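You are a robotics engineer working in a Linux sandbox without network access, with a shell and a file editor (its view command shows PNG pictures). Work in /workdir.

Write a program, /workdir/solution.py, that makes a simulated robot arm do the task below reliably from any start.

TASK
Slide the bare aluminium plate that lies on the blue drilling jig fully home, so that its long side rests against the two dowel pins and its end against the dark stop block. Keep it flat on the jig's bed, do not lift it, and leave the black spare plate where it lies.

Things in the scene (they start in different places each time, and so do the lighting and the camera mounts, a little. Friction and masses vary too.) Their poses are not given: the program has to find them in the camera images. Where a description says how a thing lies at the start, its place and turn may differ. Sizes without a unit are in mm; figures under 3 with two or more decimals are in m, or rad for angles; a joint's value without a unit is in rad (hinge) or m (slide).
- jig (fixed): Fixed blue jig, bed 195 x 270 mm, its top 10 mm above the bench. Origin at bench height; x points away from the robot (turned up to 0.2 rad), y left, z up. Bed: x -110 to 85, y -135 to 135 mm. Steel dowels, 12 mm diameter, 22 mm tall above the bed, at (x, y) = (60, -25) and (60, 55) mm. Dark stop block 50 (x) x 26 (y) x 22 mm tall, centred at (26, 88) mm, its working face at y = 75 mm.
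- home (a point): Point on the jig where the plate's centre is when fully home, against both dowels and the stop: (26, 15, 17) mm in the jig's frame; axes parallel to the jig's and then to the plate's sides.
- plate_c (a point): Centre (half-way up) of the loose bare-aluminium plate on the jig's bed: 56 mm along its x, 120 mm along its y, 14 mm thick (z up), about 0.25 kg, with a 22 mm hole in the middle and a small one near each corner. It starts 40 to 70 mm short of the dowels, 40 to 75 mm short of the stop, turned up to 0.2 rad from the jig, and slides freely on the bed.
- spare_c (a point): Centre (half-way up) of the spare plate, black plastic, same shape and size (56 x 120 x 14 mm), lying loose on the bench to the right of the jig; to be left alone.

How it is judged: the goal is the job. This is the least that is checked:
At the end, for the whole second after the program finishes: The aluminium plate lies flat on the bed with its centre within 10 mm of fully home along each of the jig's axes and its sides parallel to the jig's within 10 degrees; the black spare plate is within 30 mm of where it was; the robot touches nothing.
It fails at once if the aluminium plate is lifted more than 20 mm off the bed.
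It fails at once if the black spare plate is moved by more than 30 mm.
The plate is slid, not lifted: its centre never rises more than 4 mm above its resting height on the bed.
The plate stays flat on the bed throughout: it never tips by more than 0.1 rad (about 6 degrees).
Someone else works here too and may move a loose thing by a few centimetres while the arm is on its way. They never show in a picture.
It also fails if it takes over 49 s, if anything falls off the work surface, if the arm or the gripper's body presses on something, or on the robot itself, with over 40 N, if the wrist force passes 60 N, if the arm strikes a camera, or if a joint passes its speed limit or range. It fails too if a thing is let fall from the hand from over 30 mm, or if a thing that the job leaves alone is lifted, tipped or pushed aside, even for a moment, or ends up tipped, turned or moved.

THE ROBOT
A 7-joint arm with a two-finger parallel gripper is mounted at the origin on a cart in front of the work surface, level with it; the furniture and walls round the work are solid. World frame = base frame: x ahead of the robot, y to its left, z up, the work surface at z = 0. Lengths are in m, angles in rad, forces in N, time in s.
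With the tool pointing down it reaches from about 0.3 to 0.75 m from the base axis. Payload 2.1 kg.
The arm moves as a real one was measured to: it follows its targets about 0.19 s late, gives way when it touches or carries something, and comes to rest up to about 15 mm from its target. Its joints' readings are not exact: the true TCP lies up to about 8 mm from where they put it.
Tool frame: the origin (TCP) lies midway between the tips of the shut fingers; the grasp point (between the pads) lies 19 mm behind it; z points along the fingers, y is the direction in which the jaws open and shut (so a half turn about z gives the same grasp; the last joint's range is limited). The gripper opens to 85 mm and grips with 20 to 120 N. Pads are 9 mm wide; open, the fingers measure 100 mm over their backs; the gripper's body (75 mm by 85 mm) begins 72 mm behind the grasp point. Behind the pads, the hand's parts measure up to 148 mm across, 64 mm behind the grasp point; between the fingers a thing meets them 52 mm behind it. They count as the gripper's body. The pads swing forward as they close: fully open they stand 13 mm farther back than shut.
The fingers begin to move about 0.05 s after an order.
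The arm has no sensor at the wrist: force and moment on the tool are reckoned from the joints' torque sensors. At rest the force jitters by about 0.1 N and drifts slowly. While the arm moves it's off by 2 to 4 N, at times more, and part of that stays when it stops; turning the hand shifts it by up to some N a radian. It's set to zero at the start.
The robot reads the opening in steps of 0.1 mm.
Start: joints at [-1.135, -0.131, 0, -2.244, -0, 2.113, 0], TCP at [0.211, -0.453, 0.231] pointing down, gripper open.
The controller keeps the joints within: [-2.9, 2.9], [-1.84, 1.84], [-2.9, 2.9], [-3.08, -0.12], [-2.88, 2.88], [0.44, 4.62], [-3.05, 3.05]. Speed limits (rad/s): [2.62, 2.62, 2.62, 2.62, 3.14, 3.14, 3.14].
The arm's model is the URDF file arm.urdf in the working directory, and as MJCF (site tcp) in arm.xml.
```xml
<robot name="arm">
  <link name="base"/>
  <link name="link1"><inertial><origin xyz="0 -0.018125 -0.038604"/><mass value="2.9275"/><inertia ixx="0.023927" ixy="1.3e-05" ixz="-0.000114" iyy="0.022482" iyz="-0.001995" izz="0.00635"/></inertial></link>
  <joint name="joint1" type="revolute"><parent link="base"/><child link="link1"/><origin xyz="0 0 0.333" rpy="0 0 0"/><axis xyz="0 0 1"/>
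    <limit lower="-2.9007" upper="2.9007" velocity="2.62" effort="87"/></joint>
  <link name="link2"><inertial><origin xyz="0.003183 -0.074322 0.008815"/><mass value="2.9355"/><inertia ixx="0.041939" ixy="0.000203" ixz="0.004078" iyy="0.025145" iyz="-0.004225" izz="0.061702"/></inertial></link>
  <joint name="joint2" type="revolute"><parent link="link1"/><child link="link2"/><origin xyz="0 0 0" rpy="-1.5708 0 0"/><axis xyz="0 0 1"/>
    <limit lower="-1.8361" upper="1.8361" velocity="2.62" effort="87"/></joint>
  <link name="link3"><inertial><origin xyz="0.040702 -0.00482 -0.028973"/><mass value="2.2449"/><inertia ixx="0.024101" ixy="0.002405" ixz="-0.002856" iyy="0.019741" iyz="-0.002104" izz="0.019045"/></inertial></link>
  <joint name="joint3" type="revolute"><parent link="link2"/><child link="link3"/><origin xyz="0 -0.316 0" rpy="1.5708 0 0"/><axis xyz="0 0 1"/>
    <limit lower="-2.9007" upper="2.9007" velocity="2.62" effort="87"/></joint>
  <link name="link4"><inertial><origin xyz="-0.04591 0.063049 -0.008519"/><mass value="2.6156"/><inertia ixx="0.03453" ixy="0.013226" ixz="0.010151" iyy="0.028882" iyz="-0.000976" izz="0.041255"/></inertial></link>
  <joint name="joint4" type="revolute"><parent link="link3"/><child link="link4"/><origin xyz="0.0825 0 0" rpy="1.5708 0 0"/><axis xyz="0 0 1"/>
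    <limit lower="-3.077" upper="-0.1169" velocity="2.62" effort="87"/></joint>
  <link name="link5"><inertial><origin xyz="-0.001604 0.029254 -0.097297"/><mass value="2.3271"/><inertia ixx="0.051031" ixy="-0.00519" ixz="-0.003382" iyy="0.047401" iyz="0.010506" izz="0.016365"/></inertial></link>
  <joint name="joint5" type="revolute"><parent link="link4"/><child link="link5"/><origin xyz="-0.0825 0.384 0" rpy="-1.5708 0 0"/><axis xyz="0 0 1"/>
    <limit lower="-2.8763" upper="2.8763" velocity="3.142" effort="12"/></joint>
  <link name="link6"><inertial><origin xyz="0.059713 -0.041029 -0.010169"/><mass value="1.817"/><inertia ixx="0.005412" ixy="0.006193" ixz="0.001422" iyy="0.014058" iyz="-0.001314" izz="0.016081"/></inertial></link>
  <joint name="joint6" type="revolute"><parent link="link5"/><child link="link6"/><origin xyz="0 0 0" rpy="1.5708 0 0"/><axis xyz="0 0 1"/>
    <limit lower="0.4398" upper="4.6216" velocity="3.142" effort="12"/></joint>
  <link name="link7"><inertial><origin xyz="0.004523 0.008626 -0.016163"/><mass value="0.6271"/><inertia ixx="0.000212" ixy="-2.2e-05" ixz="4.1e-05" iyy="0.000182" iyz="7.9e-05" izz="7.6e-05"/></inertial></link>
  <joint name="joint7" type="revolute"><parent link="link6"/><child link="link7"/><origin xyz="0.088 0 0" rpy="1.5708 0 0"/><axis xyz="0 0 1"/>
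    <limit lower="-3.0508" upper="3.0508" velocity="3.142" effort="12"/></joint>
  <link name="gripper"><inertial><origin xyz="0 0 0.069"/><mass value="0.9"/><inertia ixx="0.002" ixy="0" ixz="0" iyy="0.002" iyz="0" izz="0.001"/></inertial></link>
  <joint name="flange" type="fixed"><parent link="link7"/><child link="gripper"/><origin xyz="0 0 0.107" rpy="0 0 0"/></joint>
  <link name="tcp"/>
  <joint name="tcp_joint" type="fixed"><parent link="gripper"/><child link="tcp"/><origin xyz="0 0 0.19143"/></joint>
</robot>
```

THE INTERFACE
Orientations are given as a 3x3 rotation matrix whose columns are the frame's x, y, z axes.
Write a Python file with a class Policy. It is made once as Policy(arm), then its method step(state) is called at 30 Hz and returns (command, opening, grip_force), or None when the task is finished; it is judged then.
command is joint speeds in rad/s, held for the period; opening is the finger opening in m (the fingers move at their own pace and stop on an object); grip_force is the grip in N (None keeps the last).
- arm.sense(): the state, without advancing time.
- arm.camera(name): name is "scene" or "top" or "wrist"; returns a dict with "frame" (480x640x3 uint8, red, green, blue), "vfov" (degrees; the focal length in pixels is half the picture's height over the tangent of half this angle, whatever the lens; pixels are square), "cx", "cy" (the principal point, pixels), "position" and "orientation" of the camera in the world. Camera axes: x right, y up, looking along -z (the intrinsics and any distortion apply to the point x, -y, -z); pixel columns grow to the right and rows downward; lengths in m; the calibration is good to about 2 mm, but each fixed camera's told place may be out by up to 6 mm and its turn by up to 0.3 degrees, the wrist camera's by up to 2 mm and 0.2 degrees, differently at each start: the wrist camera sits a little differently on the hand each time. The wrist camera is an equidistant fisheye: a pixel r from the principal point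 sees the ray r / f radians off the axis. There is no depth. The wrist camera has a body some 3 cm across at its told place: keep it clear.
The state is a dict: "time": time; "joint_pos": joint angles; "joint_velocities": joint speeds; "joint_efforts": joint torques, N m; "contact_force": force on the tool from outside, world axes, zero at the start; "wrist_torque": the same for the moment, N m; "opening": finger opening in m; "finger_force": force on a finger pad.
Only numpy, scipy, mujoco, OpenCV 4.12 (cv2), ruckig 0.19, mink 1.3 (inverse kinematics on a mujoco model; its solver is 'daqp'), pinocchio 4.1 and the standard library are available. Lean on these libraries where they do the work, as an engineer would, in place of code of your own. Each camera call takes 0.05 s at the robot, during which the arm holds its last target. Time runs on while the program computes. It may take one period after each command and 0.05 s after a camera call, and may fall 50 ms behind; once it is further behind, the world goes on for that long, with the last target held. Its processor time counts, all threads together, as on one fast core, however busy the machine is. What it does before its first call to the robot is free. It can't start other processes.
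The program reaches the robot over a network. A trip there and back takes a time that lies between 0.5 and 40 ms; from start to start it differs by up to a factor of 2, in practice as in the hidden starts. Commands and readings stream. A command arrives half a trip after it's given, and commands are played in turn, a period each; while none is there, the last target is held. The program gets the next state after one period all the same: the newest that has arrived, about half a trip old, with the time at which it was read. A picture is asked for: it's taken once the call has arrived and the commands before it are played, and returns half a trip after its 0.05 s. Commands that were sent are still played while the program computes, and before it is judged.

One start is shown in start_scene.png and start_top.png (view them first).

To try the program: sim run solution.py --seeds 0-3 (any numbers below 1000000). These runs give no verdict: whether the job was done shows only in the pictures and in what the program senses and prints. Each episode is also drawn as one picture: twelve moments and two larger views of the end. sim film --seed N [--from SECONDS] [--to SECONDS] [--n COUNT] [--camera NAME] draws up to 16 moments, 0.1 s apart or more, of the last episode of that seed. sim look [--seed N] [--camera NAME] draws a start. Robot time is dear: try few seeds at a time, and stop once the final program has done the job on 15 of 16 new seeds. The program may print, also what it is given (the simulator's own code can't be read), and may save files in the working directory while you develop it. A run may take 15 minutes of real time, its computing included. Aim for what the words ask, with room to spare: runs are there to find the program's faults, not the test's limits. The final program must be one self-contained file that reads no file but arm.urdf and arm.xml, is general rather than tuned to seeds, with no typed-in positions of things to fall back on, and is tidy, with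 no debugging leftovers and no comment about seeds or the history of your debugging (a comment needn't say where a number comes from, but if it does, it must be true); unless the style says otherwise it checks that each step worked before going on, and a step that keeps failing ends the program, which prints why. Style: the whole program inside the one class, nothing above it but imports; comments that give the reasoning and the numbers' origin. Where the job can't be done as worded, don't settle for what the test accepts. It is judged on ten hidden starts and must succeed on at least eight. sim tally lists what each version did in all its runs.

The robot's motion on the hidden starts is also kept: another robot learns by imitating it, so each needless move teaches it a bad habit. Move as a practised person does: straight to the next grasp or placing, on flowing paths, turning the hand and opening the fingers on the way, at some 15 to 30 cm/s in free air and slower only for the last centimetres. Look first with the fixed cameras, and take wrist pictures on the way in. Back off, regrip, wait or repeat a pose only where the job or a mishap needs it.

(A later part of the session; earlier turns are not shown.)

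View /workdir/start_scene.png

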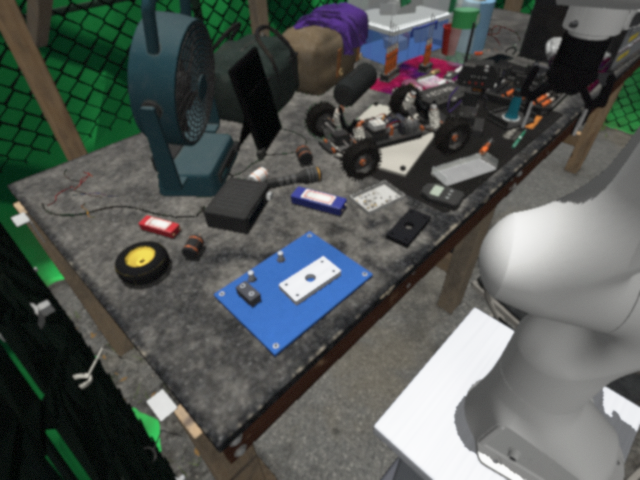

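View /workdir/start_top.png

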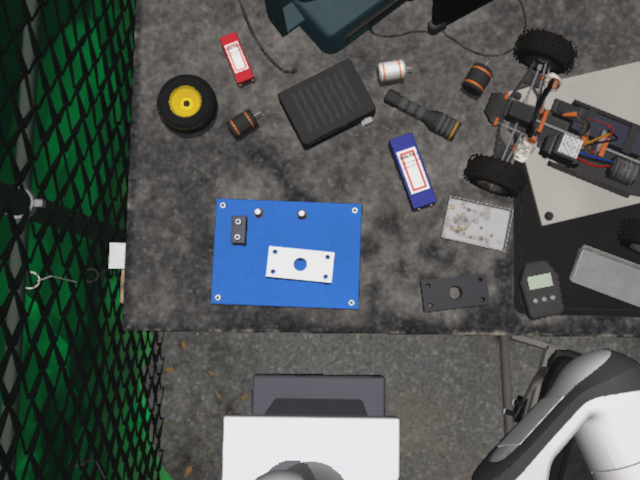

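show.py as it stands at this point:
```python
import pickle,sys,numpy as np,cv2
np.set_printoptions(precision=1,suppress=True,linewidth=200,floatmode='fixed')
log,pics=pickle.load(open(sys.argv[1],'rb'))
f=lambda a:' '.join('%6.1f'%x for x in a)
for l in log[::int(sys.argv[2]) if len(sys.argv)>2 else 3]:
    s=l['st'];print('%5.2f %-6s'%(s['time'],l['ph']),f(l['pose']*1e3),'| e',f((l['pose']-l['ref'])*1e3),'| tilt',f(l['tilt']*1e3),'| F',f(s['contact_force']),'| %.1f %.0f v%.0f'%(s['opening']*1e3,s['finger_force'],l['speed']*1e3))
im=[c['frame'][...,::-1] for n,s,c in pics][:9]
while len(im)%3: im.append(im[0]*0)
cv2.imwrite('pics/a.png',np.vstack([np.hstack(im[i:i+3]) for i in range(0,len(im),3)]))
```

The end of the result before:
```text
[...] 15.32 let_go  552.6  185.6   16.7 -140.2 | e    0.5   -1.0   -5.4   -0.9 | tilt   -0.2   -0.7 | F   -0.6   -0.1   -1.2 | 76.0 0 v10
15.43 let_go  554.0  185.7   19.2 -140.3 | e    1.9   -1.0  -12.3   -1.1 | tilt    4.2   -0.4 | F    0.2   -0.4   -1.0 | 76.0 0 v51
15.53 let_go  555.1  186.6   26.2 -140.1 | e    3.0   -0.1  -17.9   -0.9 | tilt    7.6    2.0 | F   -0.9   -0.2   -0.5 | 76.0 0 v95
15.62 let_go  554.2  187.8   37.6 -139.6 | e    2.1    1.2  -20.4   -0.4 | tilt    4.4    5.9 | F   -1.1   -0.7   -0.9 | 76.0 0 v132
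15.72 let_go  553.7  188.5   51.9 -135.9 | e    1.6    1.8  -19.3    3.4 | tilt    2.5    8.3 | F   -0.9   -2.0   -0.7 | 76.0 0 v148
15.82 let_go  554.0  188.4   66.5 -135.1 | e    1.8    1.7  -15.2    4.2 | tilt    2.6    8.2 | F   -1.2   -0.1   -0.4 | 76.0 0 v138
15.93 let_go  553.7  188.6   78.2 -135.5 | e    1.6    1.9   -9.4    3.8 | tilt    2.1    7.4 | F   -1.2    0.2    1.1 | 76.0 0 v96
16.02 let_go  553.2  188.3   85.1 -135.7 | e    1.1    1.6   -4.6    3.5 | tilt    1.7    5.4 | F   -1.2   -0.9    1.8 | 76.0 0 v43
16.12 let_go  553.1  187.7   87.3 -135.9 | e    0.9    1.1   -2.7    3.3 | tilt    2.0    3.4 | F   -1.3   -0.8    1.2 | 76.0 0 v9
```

View /workdir/pics/film_11_2.png

View /workdir/pics/a.png

```bash
cd /workdir; python show.py $(ls data/r*|tail -1) 1 | awk '$1>4.1 && $1<6.5'
```

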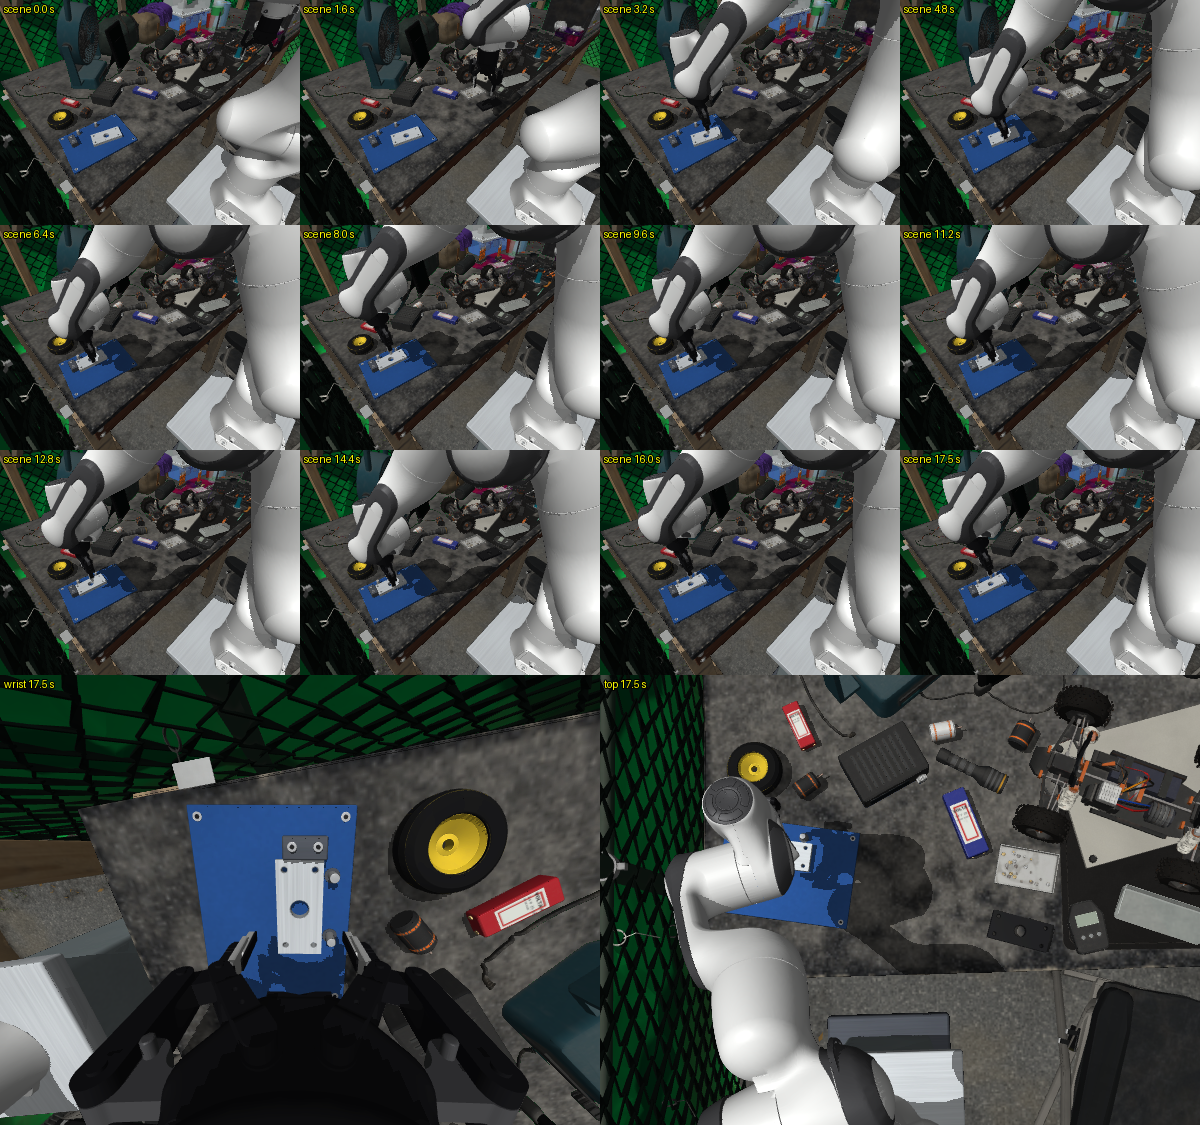

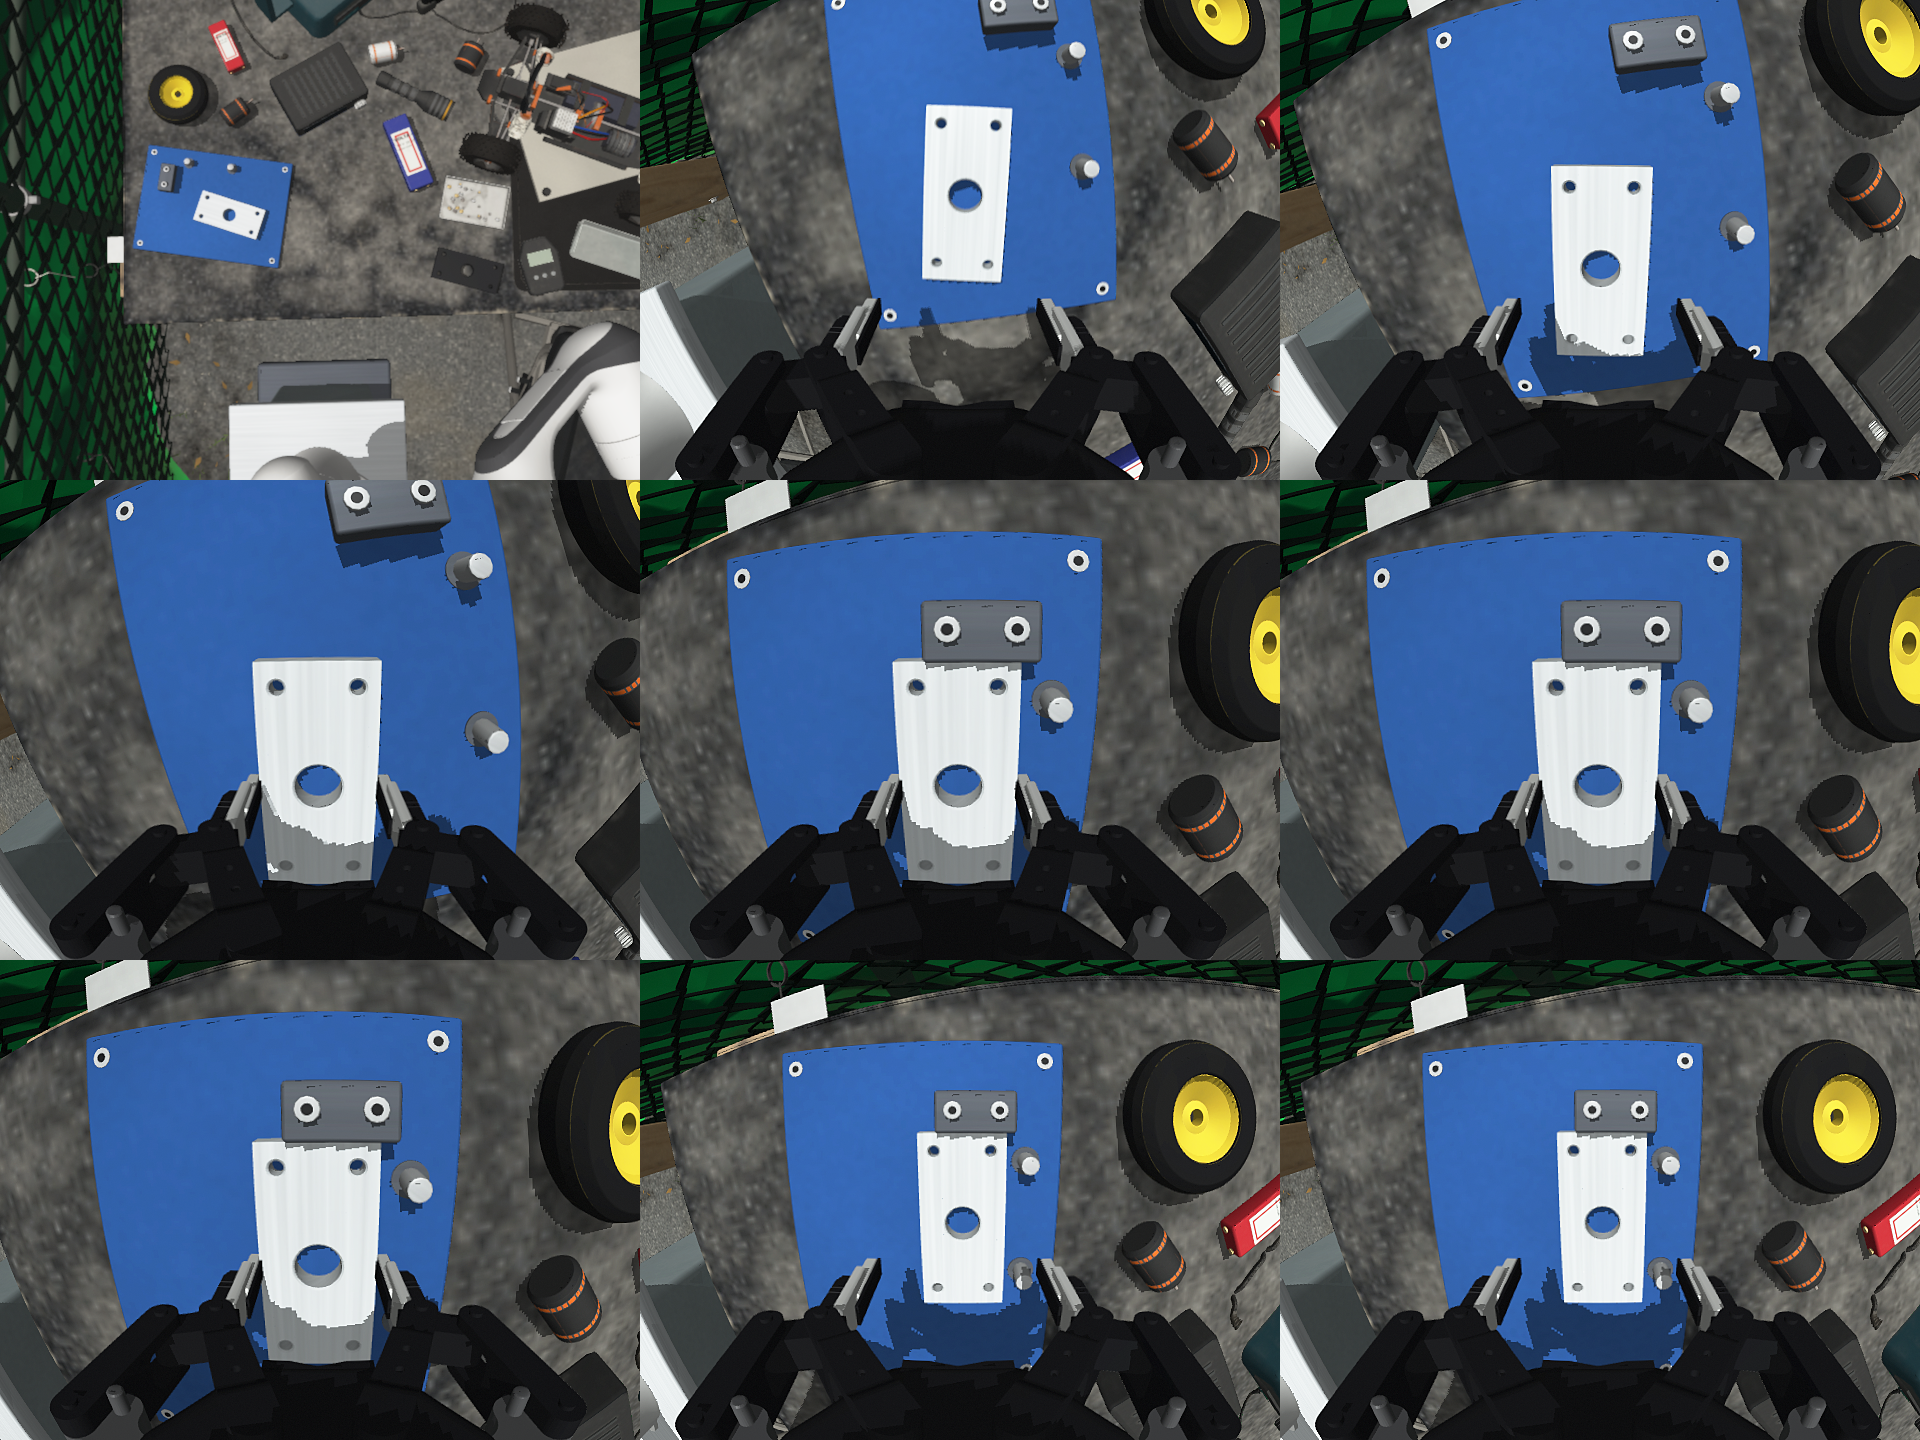

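```text
 4.12 pinch   496.4  147.4   15.7 -323.6 | e   -0.2   -0.4    1.9   -5.9 | tilt    0.4   -2.6 | F   -0.0   -2.0    0.6 | 76.0 0 v20
 4.15 pinch   496.2  147.6   15.2 -325.5 | e   -0.4   -0.2    1.4   -7.8 | tilt    0.1   -2.9 | F   -0.2   -2.2    0.4 | 76.0 0 v12
 4.18 pinch   496.0  147.7   15.0 -327.0 | e   -0.5   -0.1    1.2   -9.3 | tilt   -0.3   -3.1 | F   -0.6   -2.2    0.9 | 74.7 0 v9
 4.22 pinch   495.9  147.9   14.9 -327.8 | e   -0.7    0.1    1.1  -10.1 | tilt   -0.5   -3.1 | F   -0.4   -1.8    1.2 | 70.1 0 v8
 4.25 pinch   495.8  148.0   14.8 -328.1 | e   -0.8    0.2    1.0  -10.4 | tilt   -0.8   -3.0 | F   -0.6   -1.9    0.7 | 65.1 0 v3
 4.28 pinch   495.7  148.1   14.8 -328.0 | e   -0.9    0.3    0.9  -10.3 | tilt   -1.1   -2.9 | F    1.2   -3.3    2.3 | 60.1 2 v22
 4.32 slide   496.7  148.0   15.1 -327.5 | e    0.1    0.2    1.3   -9.8 | tilt    1.5   -2.5 | F   -3.3   -1.8   17.3 | 55.2 13 v20
 4.41 slide   497.0  148.1   15.8 -326.8 | e   -0.2   -0.2    1.4  -11.6 | tilt    2.0   -1.2 | F    0.7   -1.5   -1.2 | 54.0 32 v14
 4.44 slide   496.9  148.1   15.6 -326.5 | e   -1.0   -0.8    1.0  -13.7 | tilt    1.7   -1.2 | F    0.8   -1.5    1.0 | 54.0 32 v1
 4.47 slide   496.9  148.1   15.6 -326.5 | e   -2.1   -1.7    0.7  -17.5 | tilt    1.6   -1.2 | F    0.5   -1.6    3.2 | 54.0 33 v3
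 4.51 slide   496.9  148.1   15.6 -326.2 | e   -3.5   -2.8    0.5  -22.7 | tilt    1.5   -1.2 | F    0.4   -2.0    4.5 | 54.0 33 v3
 4.54 slide   496.9  148.1   15.6 -325.5 | e   -5.4   -4.4    0.5  -29.1 | tilt    1.6   -1.3 | F   -0.2   -2.6    5.2 | 54.0 33 v3
 4.58 slide   497.0  148.2   15.6 -324.1 | e   -7.7   -6.2    0.5  -36.4 | tilt    1.4   -1.4 | F   -2.1   -3.0    8.2 | 54.0 33 v1
 4.61 slide   497.1  148.3   15.6 -320.9 | e  -10.3   -8.3    0.5  -43.2 | tilt    0.6   -1.9 | F   -3.0   -4.4    8.4 | 54.0 33 v5
 4.64 slide   497.3  148.4   15.6 -315.6 | e  -13.0  -10.6    0.5  -48.9 | tilt   -1.3   -3.1 | F   -4.1   -5.5    9.2 | 54.0 33 v7
 4.67 slide   497.8  148.6   15.6 -308.4 | e  -15.7  -12.9    0.6  -53.4 | tilt   -4.0   -4.7 | F   -4.8   -6.1    8.5 | 54.0 33 v21
 4.71 slide   498.7  149.3   15.7 -298.9 | e  -18.0  -15.0    0.7  -56.2 | tilt   -6.4   -6.1 | F   -4.0   -5.9    6.6 | 54.0 33 v50
 4.74 slide   500.5  150.6   15.8 -287.6 | e  -19.6  -16.4    0.7  -57.3 | tilt   -7.8   -6.8 | F   -3.8   -5.1    5.3 | 54.0 33 v84
 4.78 slide   503.1  152.6   15.9 -275.1 | e  -20.3  -17.0    0.8  -57.0 | tilt   -7.7   -6.7 | F   -3.2   -5.3    3.9 | 54.0 33 v113
 4.81 slide   506.4  155.3   15.9 -261.9 | e  -20.2  -17.0    0.8  -55.8 | tilt   -6.8   -6.0 | F   -3.4   -4.7    3.7 | 54.0 33 v139
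 4.84 slide   510.2  158.4   15.9 -248.4 | e  -19.5  -16.3    0.8  -53.5 | tilt   -5.3   -5.0 | F   -4.0   -4.7    4.8 | 54.0 33 v153
 4.88 slide   514.1  161.8   15.9 -235.0 | e  -18.4  -15.3    0.8  -50.5 | tilt   -4.2   -4.2 | F   -3.4   -5.2    4.9 | 54.0 33 v153
 4.91 slide   517.9  165.1   15.9 -221.9 | e  -17.1  -13.9    0.9  -46.6 | tilt   -3.6   -3.7 | F   -4.0   -4.8    4.8 | 54.0 33 v152
 4.94 slide   521.5  168.3   16.0 -209.5 | e  -15.5  -12.4    0.9  -41.8 | tilt   -3.5   -3.5 | F   -4.1   -5.2    5.6 | 54.0 33 v140
 4.97 slide   524.8  171.3   16.0 -197.7 | e  -13.8  -10.8    0.9  -35.8 | tilt   -3.9   -3.5 | F   -4.1   -4.5    5.2 | 54.0 33 v127
 5.01 slide   527.8  173.9   16.1 -187.2 | e  -11.9   -9.0    1.0  -29.1 | tilt   -4.3   -3.5 | F   -3.7   -3.5    4.6 | 54.0 33 v113
 5.04 slide   530.5  176.1   16.1 -178.0 | e   -9.9   -7.4    1.0  -22.3 | tilt   -4.6   -3.5 | F   -4.2   -3.9    5.3 | 54.0 33 v94
 5.08 slide   532.7  177.8   16.1 -170.4 | e   -7.9   -6.0    1.0  -16.0 | tilt   -4.9   -3.3 | F   -3.9   -4.0    5.8 | 54.0 33 v75
 5.11 slide   534.4  179.2   16.1 -164.8 | e   -6.0   -4.8    1.0  -10.9 | tilt   -5.0   -3.1 | F   -3.9   -4.4    5.9 | 54.0 33 v55
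 5.14 slide   535.7  180.1   16.1 -161.1 | e   -4.4   -3.9    1.1   -7.4 | tilt   -4.7   -2.7 | F   -4.3   -4.7    6.1 | 54.0 33 v40
 5.17 slide   536.5  180.7   16.1 -159.1 | e   -3.1   -3.4    1.1   -5.4 | tilt   -4.1   -2.1 | F   -3.7   -4.7    6.6 | 54.0 33 v18
 5.21 slide   536.7  180.9   16.1 -158.2 | e   -2.3   -3.3    1.1   -4.7 | tilt   -3.9   -2.0 | F   -3.8   -5.1    5.4 | 54.0 33 v3
 5.24 slide   536.7  180.9   16.2 -158.4 | e   -1.6   -3.5    1.1   -5.0 | tilt   -3.8   -2.0 | F   -3.8   -5.0    4.8 | 54.0 33 v2
 5.28 slide   536.7  181.0   16.2 -158.6 | e   -1.0   -3.7    1.1   -5.3 | tilt   -3.7   -2.1 | F   -3.3   -5.2    4.2 | 54.0 33 v5
 5.31 slide   536.6  181.0   16.2 -158.8 | e   -0.5   -4.0    1.1   -5.5 | tilt   -3.6   -2.4 | F   -2.6   -5.1    3.5 | 54.0 33 v1
 5.34 slide   536.6  181.1   16.2 -158.9 | e   -0.3   -4.1    1.1   -5.8 | tilt   -3.6   -2.5 | F   -1.2   -4.5    1.8 | 54.0 33 v7
 5.38 slide   536.6  181.4   16.2 -159.0 | e   -0.2   -4.1    1.1   -6.0 | tilt   -3.1   -2.4 | F   -1.3   -4.4    2.3 | 54.0 33 v15
 5.41 slide   536.6  181.7   16.2 -159.1 | e   -0.5   -4.0    1.1   -6.1 | tilt   -2.7   -2.3 | F   -1.2   -4.6    3.1 | 54.0 33 v8
 5.44 slide   536.6  181.9   16.1 -159.1 | e   -1.2   -4.1    1.0   -6.3 | tilt   -2.5   -2.4 | F   -1.0   -4.7    3.8 | 54.0 33 v3
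 5.47 slide   536.6  182.0   16.1 -159.1 | e   -2.1   -4.3    1.0   -6.4 | tilt   -2.4   -2.8 | F   -2.2   -5.3    4.8 | 54.0 33 v3
 5.51 slide   536.8  182.0   16.1 -159.1 | e   -3.1   -4.5    1.0   -6.4 | tilt   -2.2   -3.0 | F   -5.1   -6.1    7.9 | 54.0 33 v3
 5.54 slide   536.8  182.0   16.1 -158.9 | e   -4.3   -4.7    1.0   -6.3 | tilt   -2.1   -3.1 | F   -6.5   -6.5    8.9 | 54.0 33 v2
 5.58 slide   536.8  182.1   16.1 -158.8 | e   -5.6   -5.0    1.0   -6.3 | tilt   -2.3   -3.1 | F   -6.6   -6.6    8.8 | 54.0 33 v2
 5.61 slide   536.9  182.1   16.1 -158.6 | e   -6.9   -5.2    1.0   -6.3 | tilt   -3.0   -3.2 | F   -6.4   -6.2    7.9 | 54.0 33 v8
 5.64 slide   537.3  182.4   16.1 -158.4 | e   -7.8   -5.1    1.1   -6.1 | tilt   -3.2   -2.8 | F   -5.5   -5.2    6.5 | 54.0 33 v27
 5.67 slide   538.1  183.2   16.1 -157.8 | e   -8.3   -4.6    1.1   -5.6 | tilt   -2.8   -2.0 | F   -5.8   -5.9    7.6 | 54.0 33 v38
 5.71 slide   539.2  184.0   16.2 -157.1 | e   -8.6   -4.0    1.1   -5.1 | tilt   -2.6   -1.3 | F   -5.4   -5.8    6.8 | 54.0 33 v47
 5.74 slide   540.5  185.1   16.2 -156.3 | e   -8.6   -3.2    1.1   -4.4 | tilt   -1.9   -0.5 | F   -5.1   -5.4    6.5 | 54.0 33 v54
 5.78 slide   542.0  186.3   16.2 -155.6 | e   -8.5   -2.3    1.1   -3.7 | tilt   -1.4    0.2 | F   -5.7   -5.5    7.8 | 54.0 33 v53
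 5.81 slide   543.4  187.4   16.2 -154.8 | e   -8.4   -1.5    1.1   -3.0 | tilt   -1.4    0.5 | F   -5.6   -4.8    6.8 | 54.0 33 v55
 5.84 slide   545.0  188.4   16.2 -154.1 | e   -8.1   -0.7    1.1   -2.5 | tilt   -1.2    0.9 | F   -5.9   -4.9    7.3 | 54.0 33 v55
 5.88 slide   546.4  189.3   16.2 -153.6 | e   -7.8   -0.1    1.1   -2.0 | tilt   -1.5    1.1 | F   -6.1   -4.7    7.5 | 54.0 33 v49
 5.91 slide   547.1  189.5   16.2 -152.1 | e   -8.0   -0.1    1.2   -0.6 | tilt   -4.2   -0.2 | F  -10.4   -4.5   13.0 | 54.0 34 v6
 5.94 slide   547.2  189.5   16.4 -151.1 | e   -8.6   -0.4    1.3    0.2 | tilt   -8.1   -1.4 | F   -8.3   -5.0    7.0 | 54.0 33 v10
 5.97 slide   547.3  189.5   16.5 -150.3 | e   -8.9   -0.7    1.4    1.0 | tilt  -11.1   -2.1 | F   -9.7   -5.4    9.6 | 54.0 33 v2
 6.01 slide   547.3  189.4   16.6 -150.2 | e   -9.0   -0.9    1.5    1.0 | tilt  -13.4   -2.5 | F   -9.7   -5.3    8.6 | 54.0 33 v2
 6.04 slide   547.4  189.4   16.6 -150.0 | e   -9.1   -0.9    1.5    1.1 | tilt  -14.8   -2.6 | F  -10.2   -5.5    8.6 | 54.0 33 v1
 6.08 slide   547.4  189.4   16.6 -149.9 | e   -9.0   -0.9    1.6    1.1 | tilt  -15.2   -2.5 | F  -10.6   -5.7    8.6 | 54.0 33 v1
 6.11 slide   547.4  189.4   16.7 -149.9 | e   -9.0   -0.9    1.6    1.2 | tilt  -15.2   -2.3 | F  -10.7   -5.6    7.7 | 54.0 33 v2
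 6.14 slide   547.5  189.4   16.7 -149.7 | e   -8.9   -0.9    1.6    1.4 | tilt  -15.1   -2.2 | F  -10.4   -5.4    7.4 | 54.0 33 v1
 6.17 slide   547.5  189.4   16.7 -149.4 | e   -8.9   -1.0    1.6    1.6 | tilt  -15.0   -2.1 | F  -10.3   -5.3    7.2 | 54.0 33 v3
 6.21 slide   547.5  189.6   16.8 -149.2 | e   -8.9   -0.8    1.7    1.8 | tilt  -14.8   -1.9 | F   -9.8   -7.5    5.5 | 54.0 33 v5
 6.29 slide   548.1  189.7   16.9 -147.3 | e   -8.4   -0.7    1.9    3.7 | tilt  -12.7   -2.4 | F  -13.3  -11.4    4.4 | 54.0 33 v4
 6.38 let_go  548.2  189.6   17.0 -145.3 | e   -8.0   -0.7    1.9    5.7 | tilt  -11.8   -3.0 | F  -13.7  -11.9    4.1 | 54.0 33 v3
 6.46 let_go  548.3  189.6   17.0 -144.4 | e   -6.6   -0.6    1.9    5.7 | tilt  -11.4   -3.4 | F  -14.2  -12.1    4.1 | 54.0 33 v3
 6.49 let_go  548.3  189.6   16.9 -144.4 | e   -5.7   -0.5    1.9    5.0 | tilt  -11.4   -3.6 | F  -14.2  -12.1    4.1 | 54.0 33 v3
```

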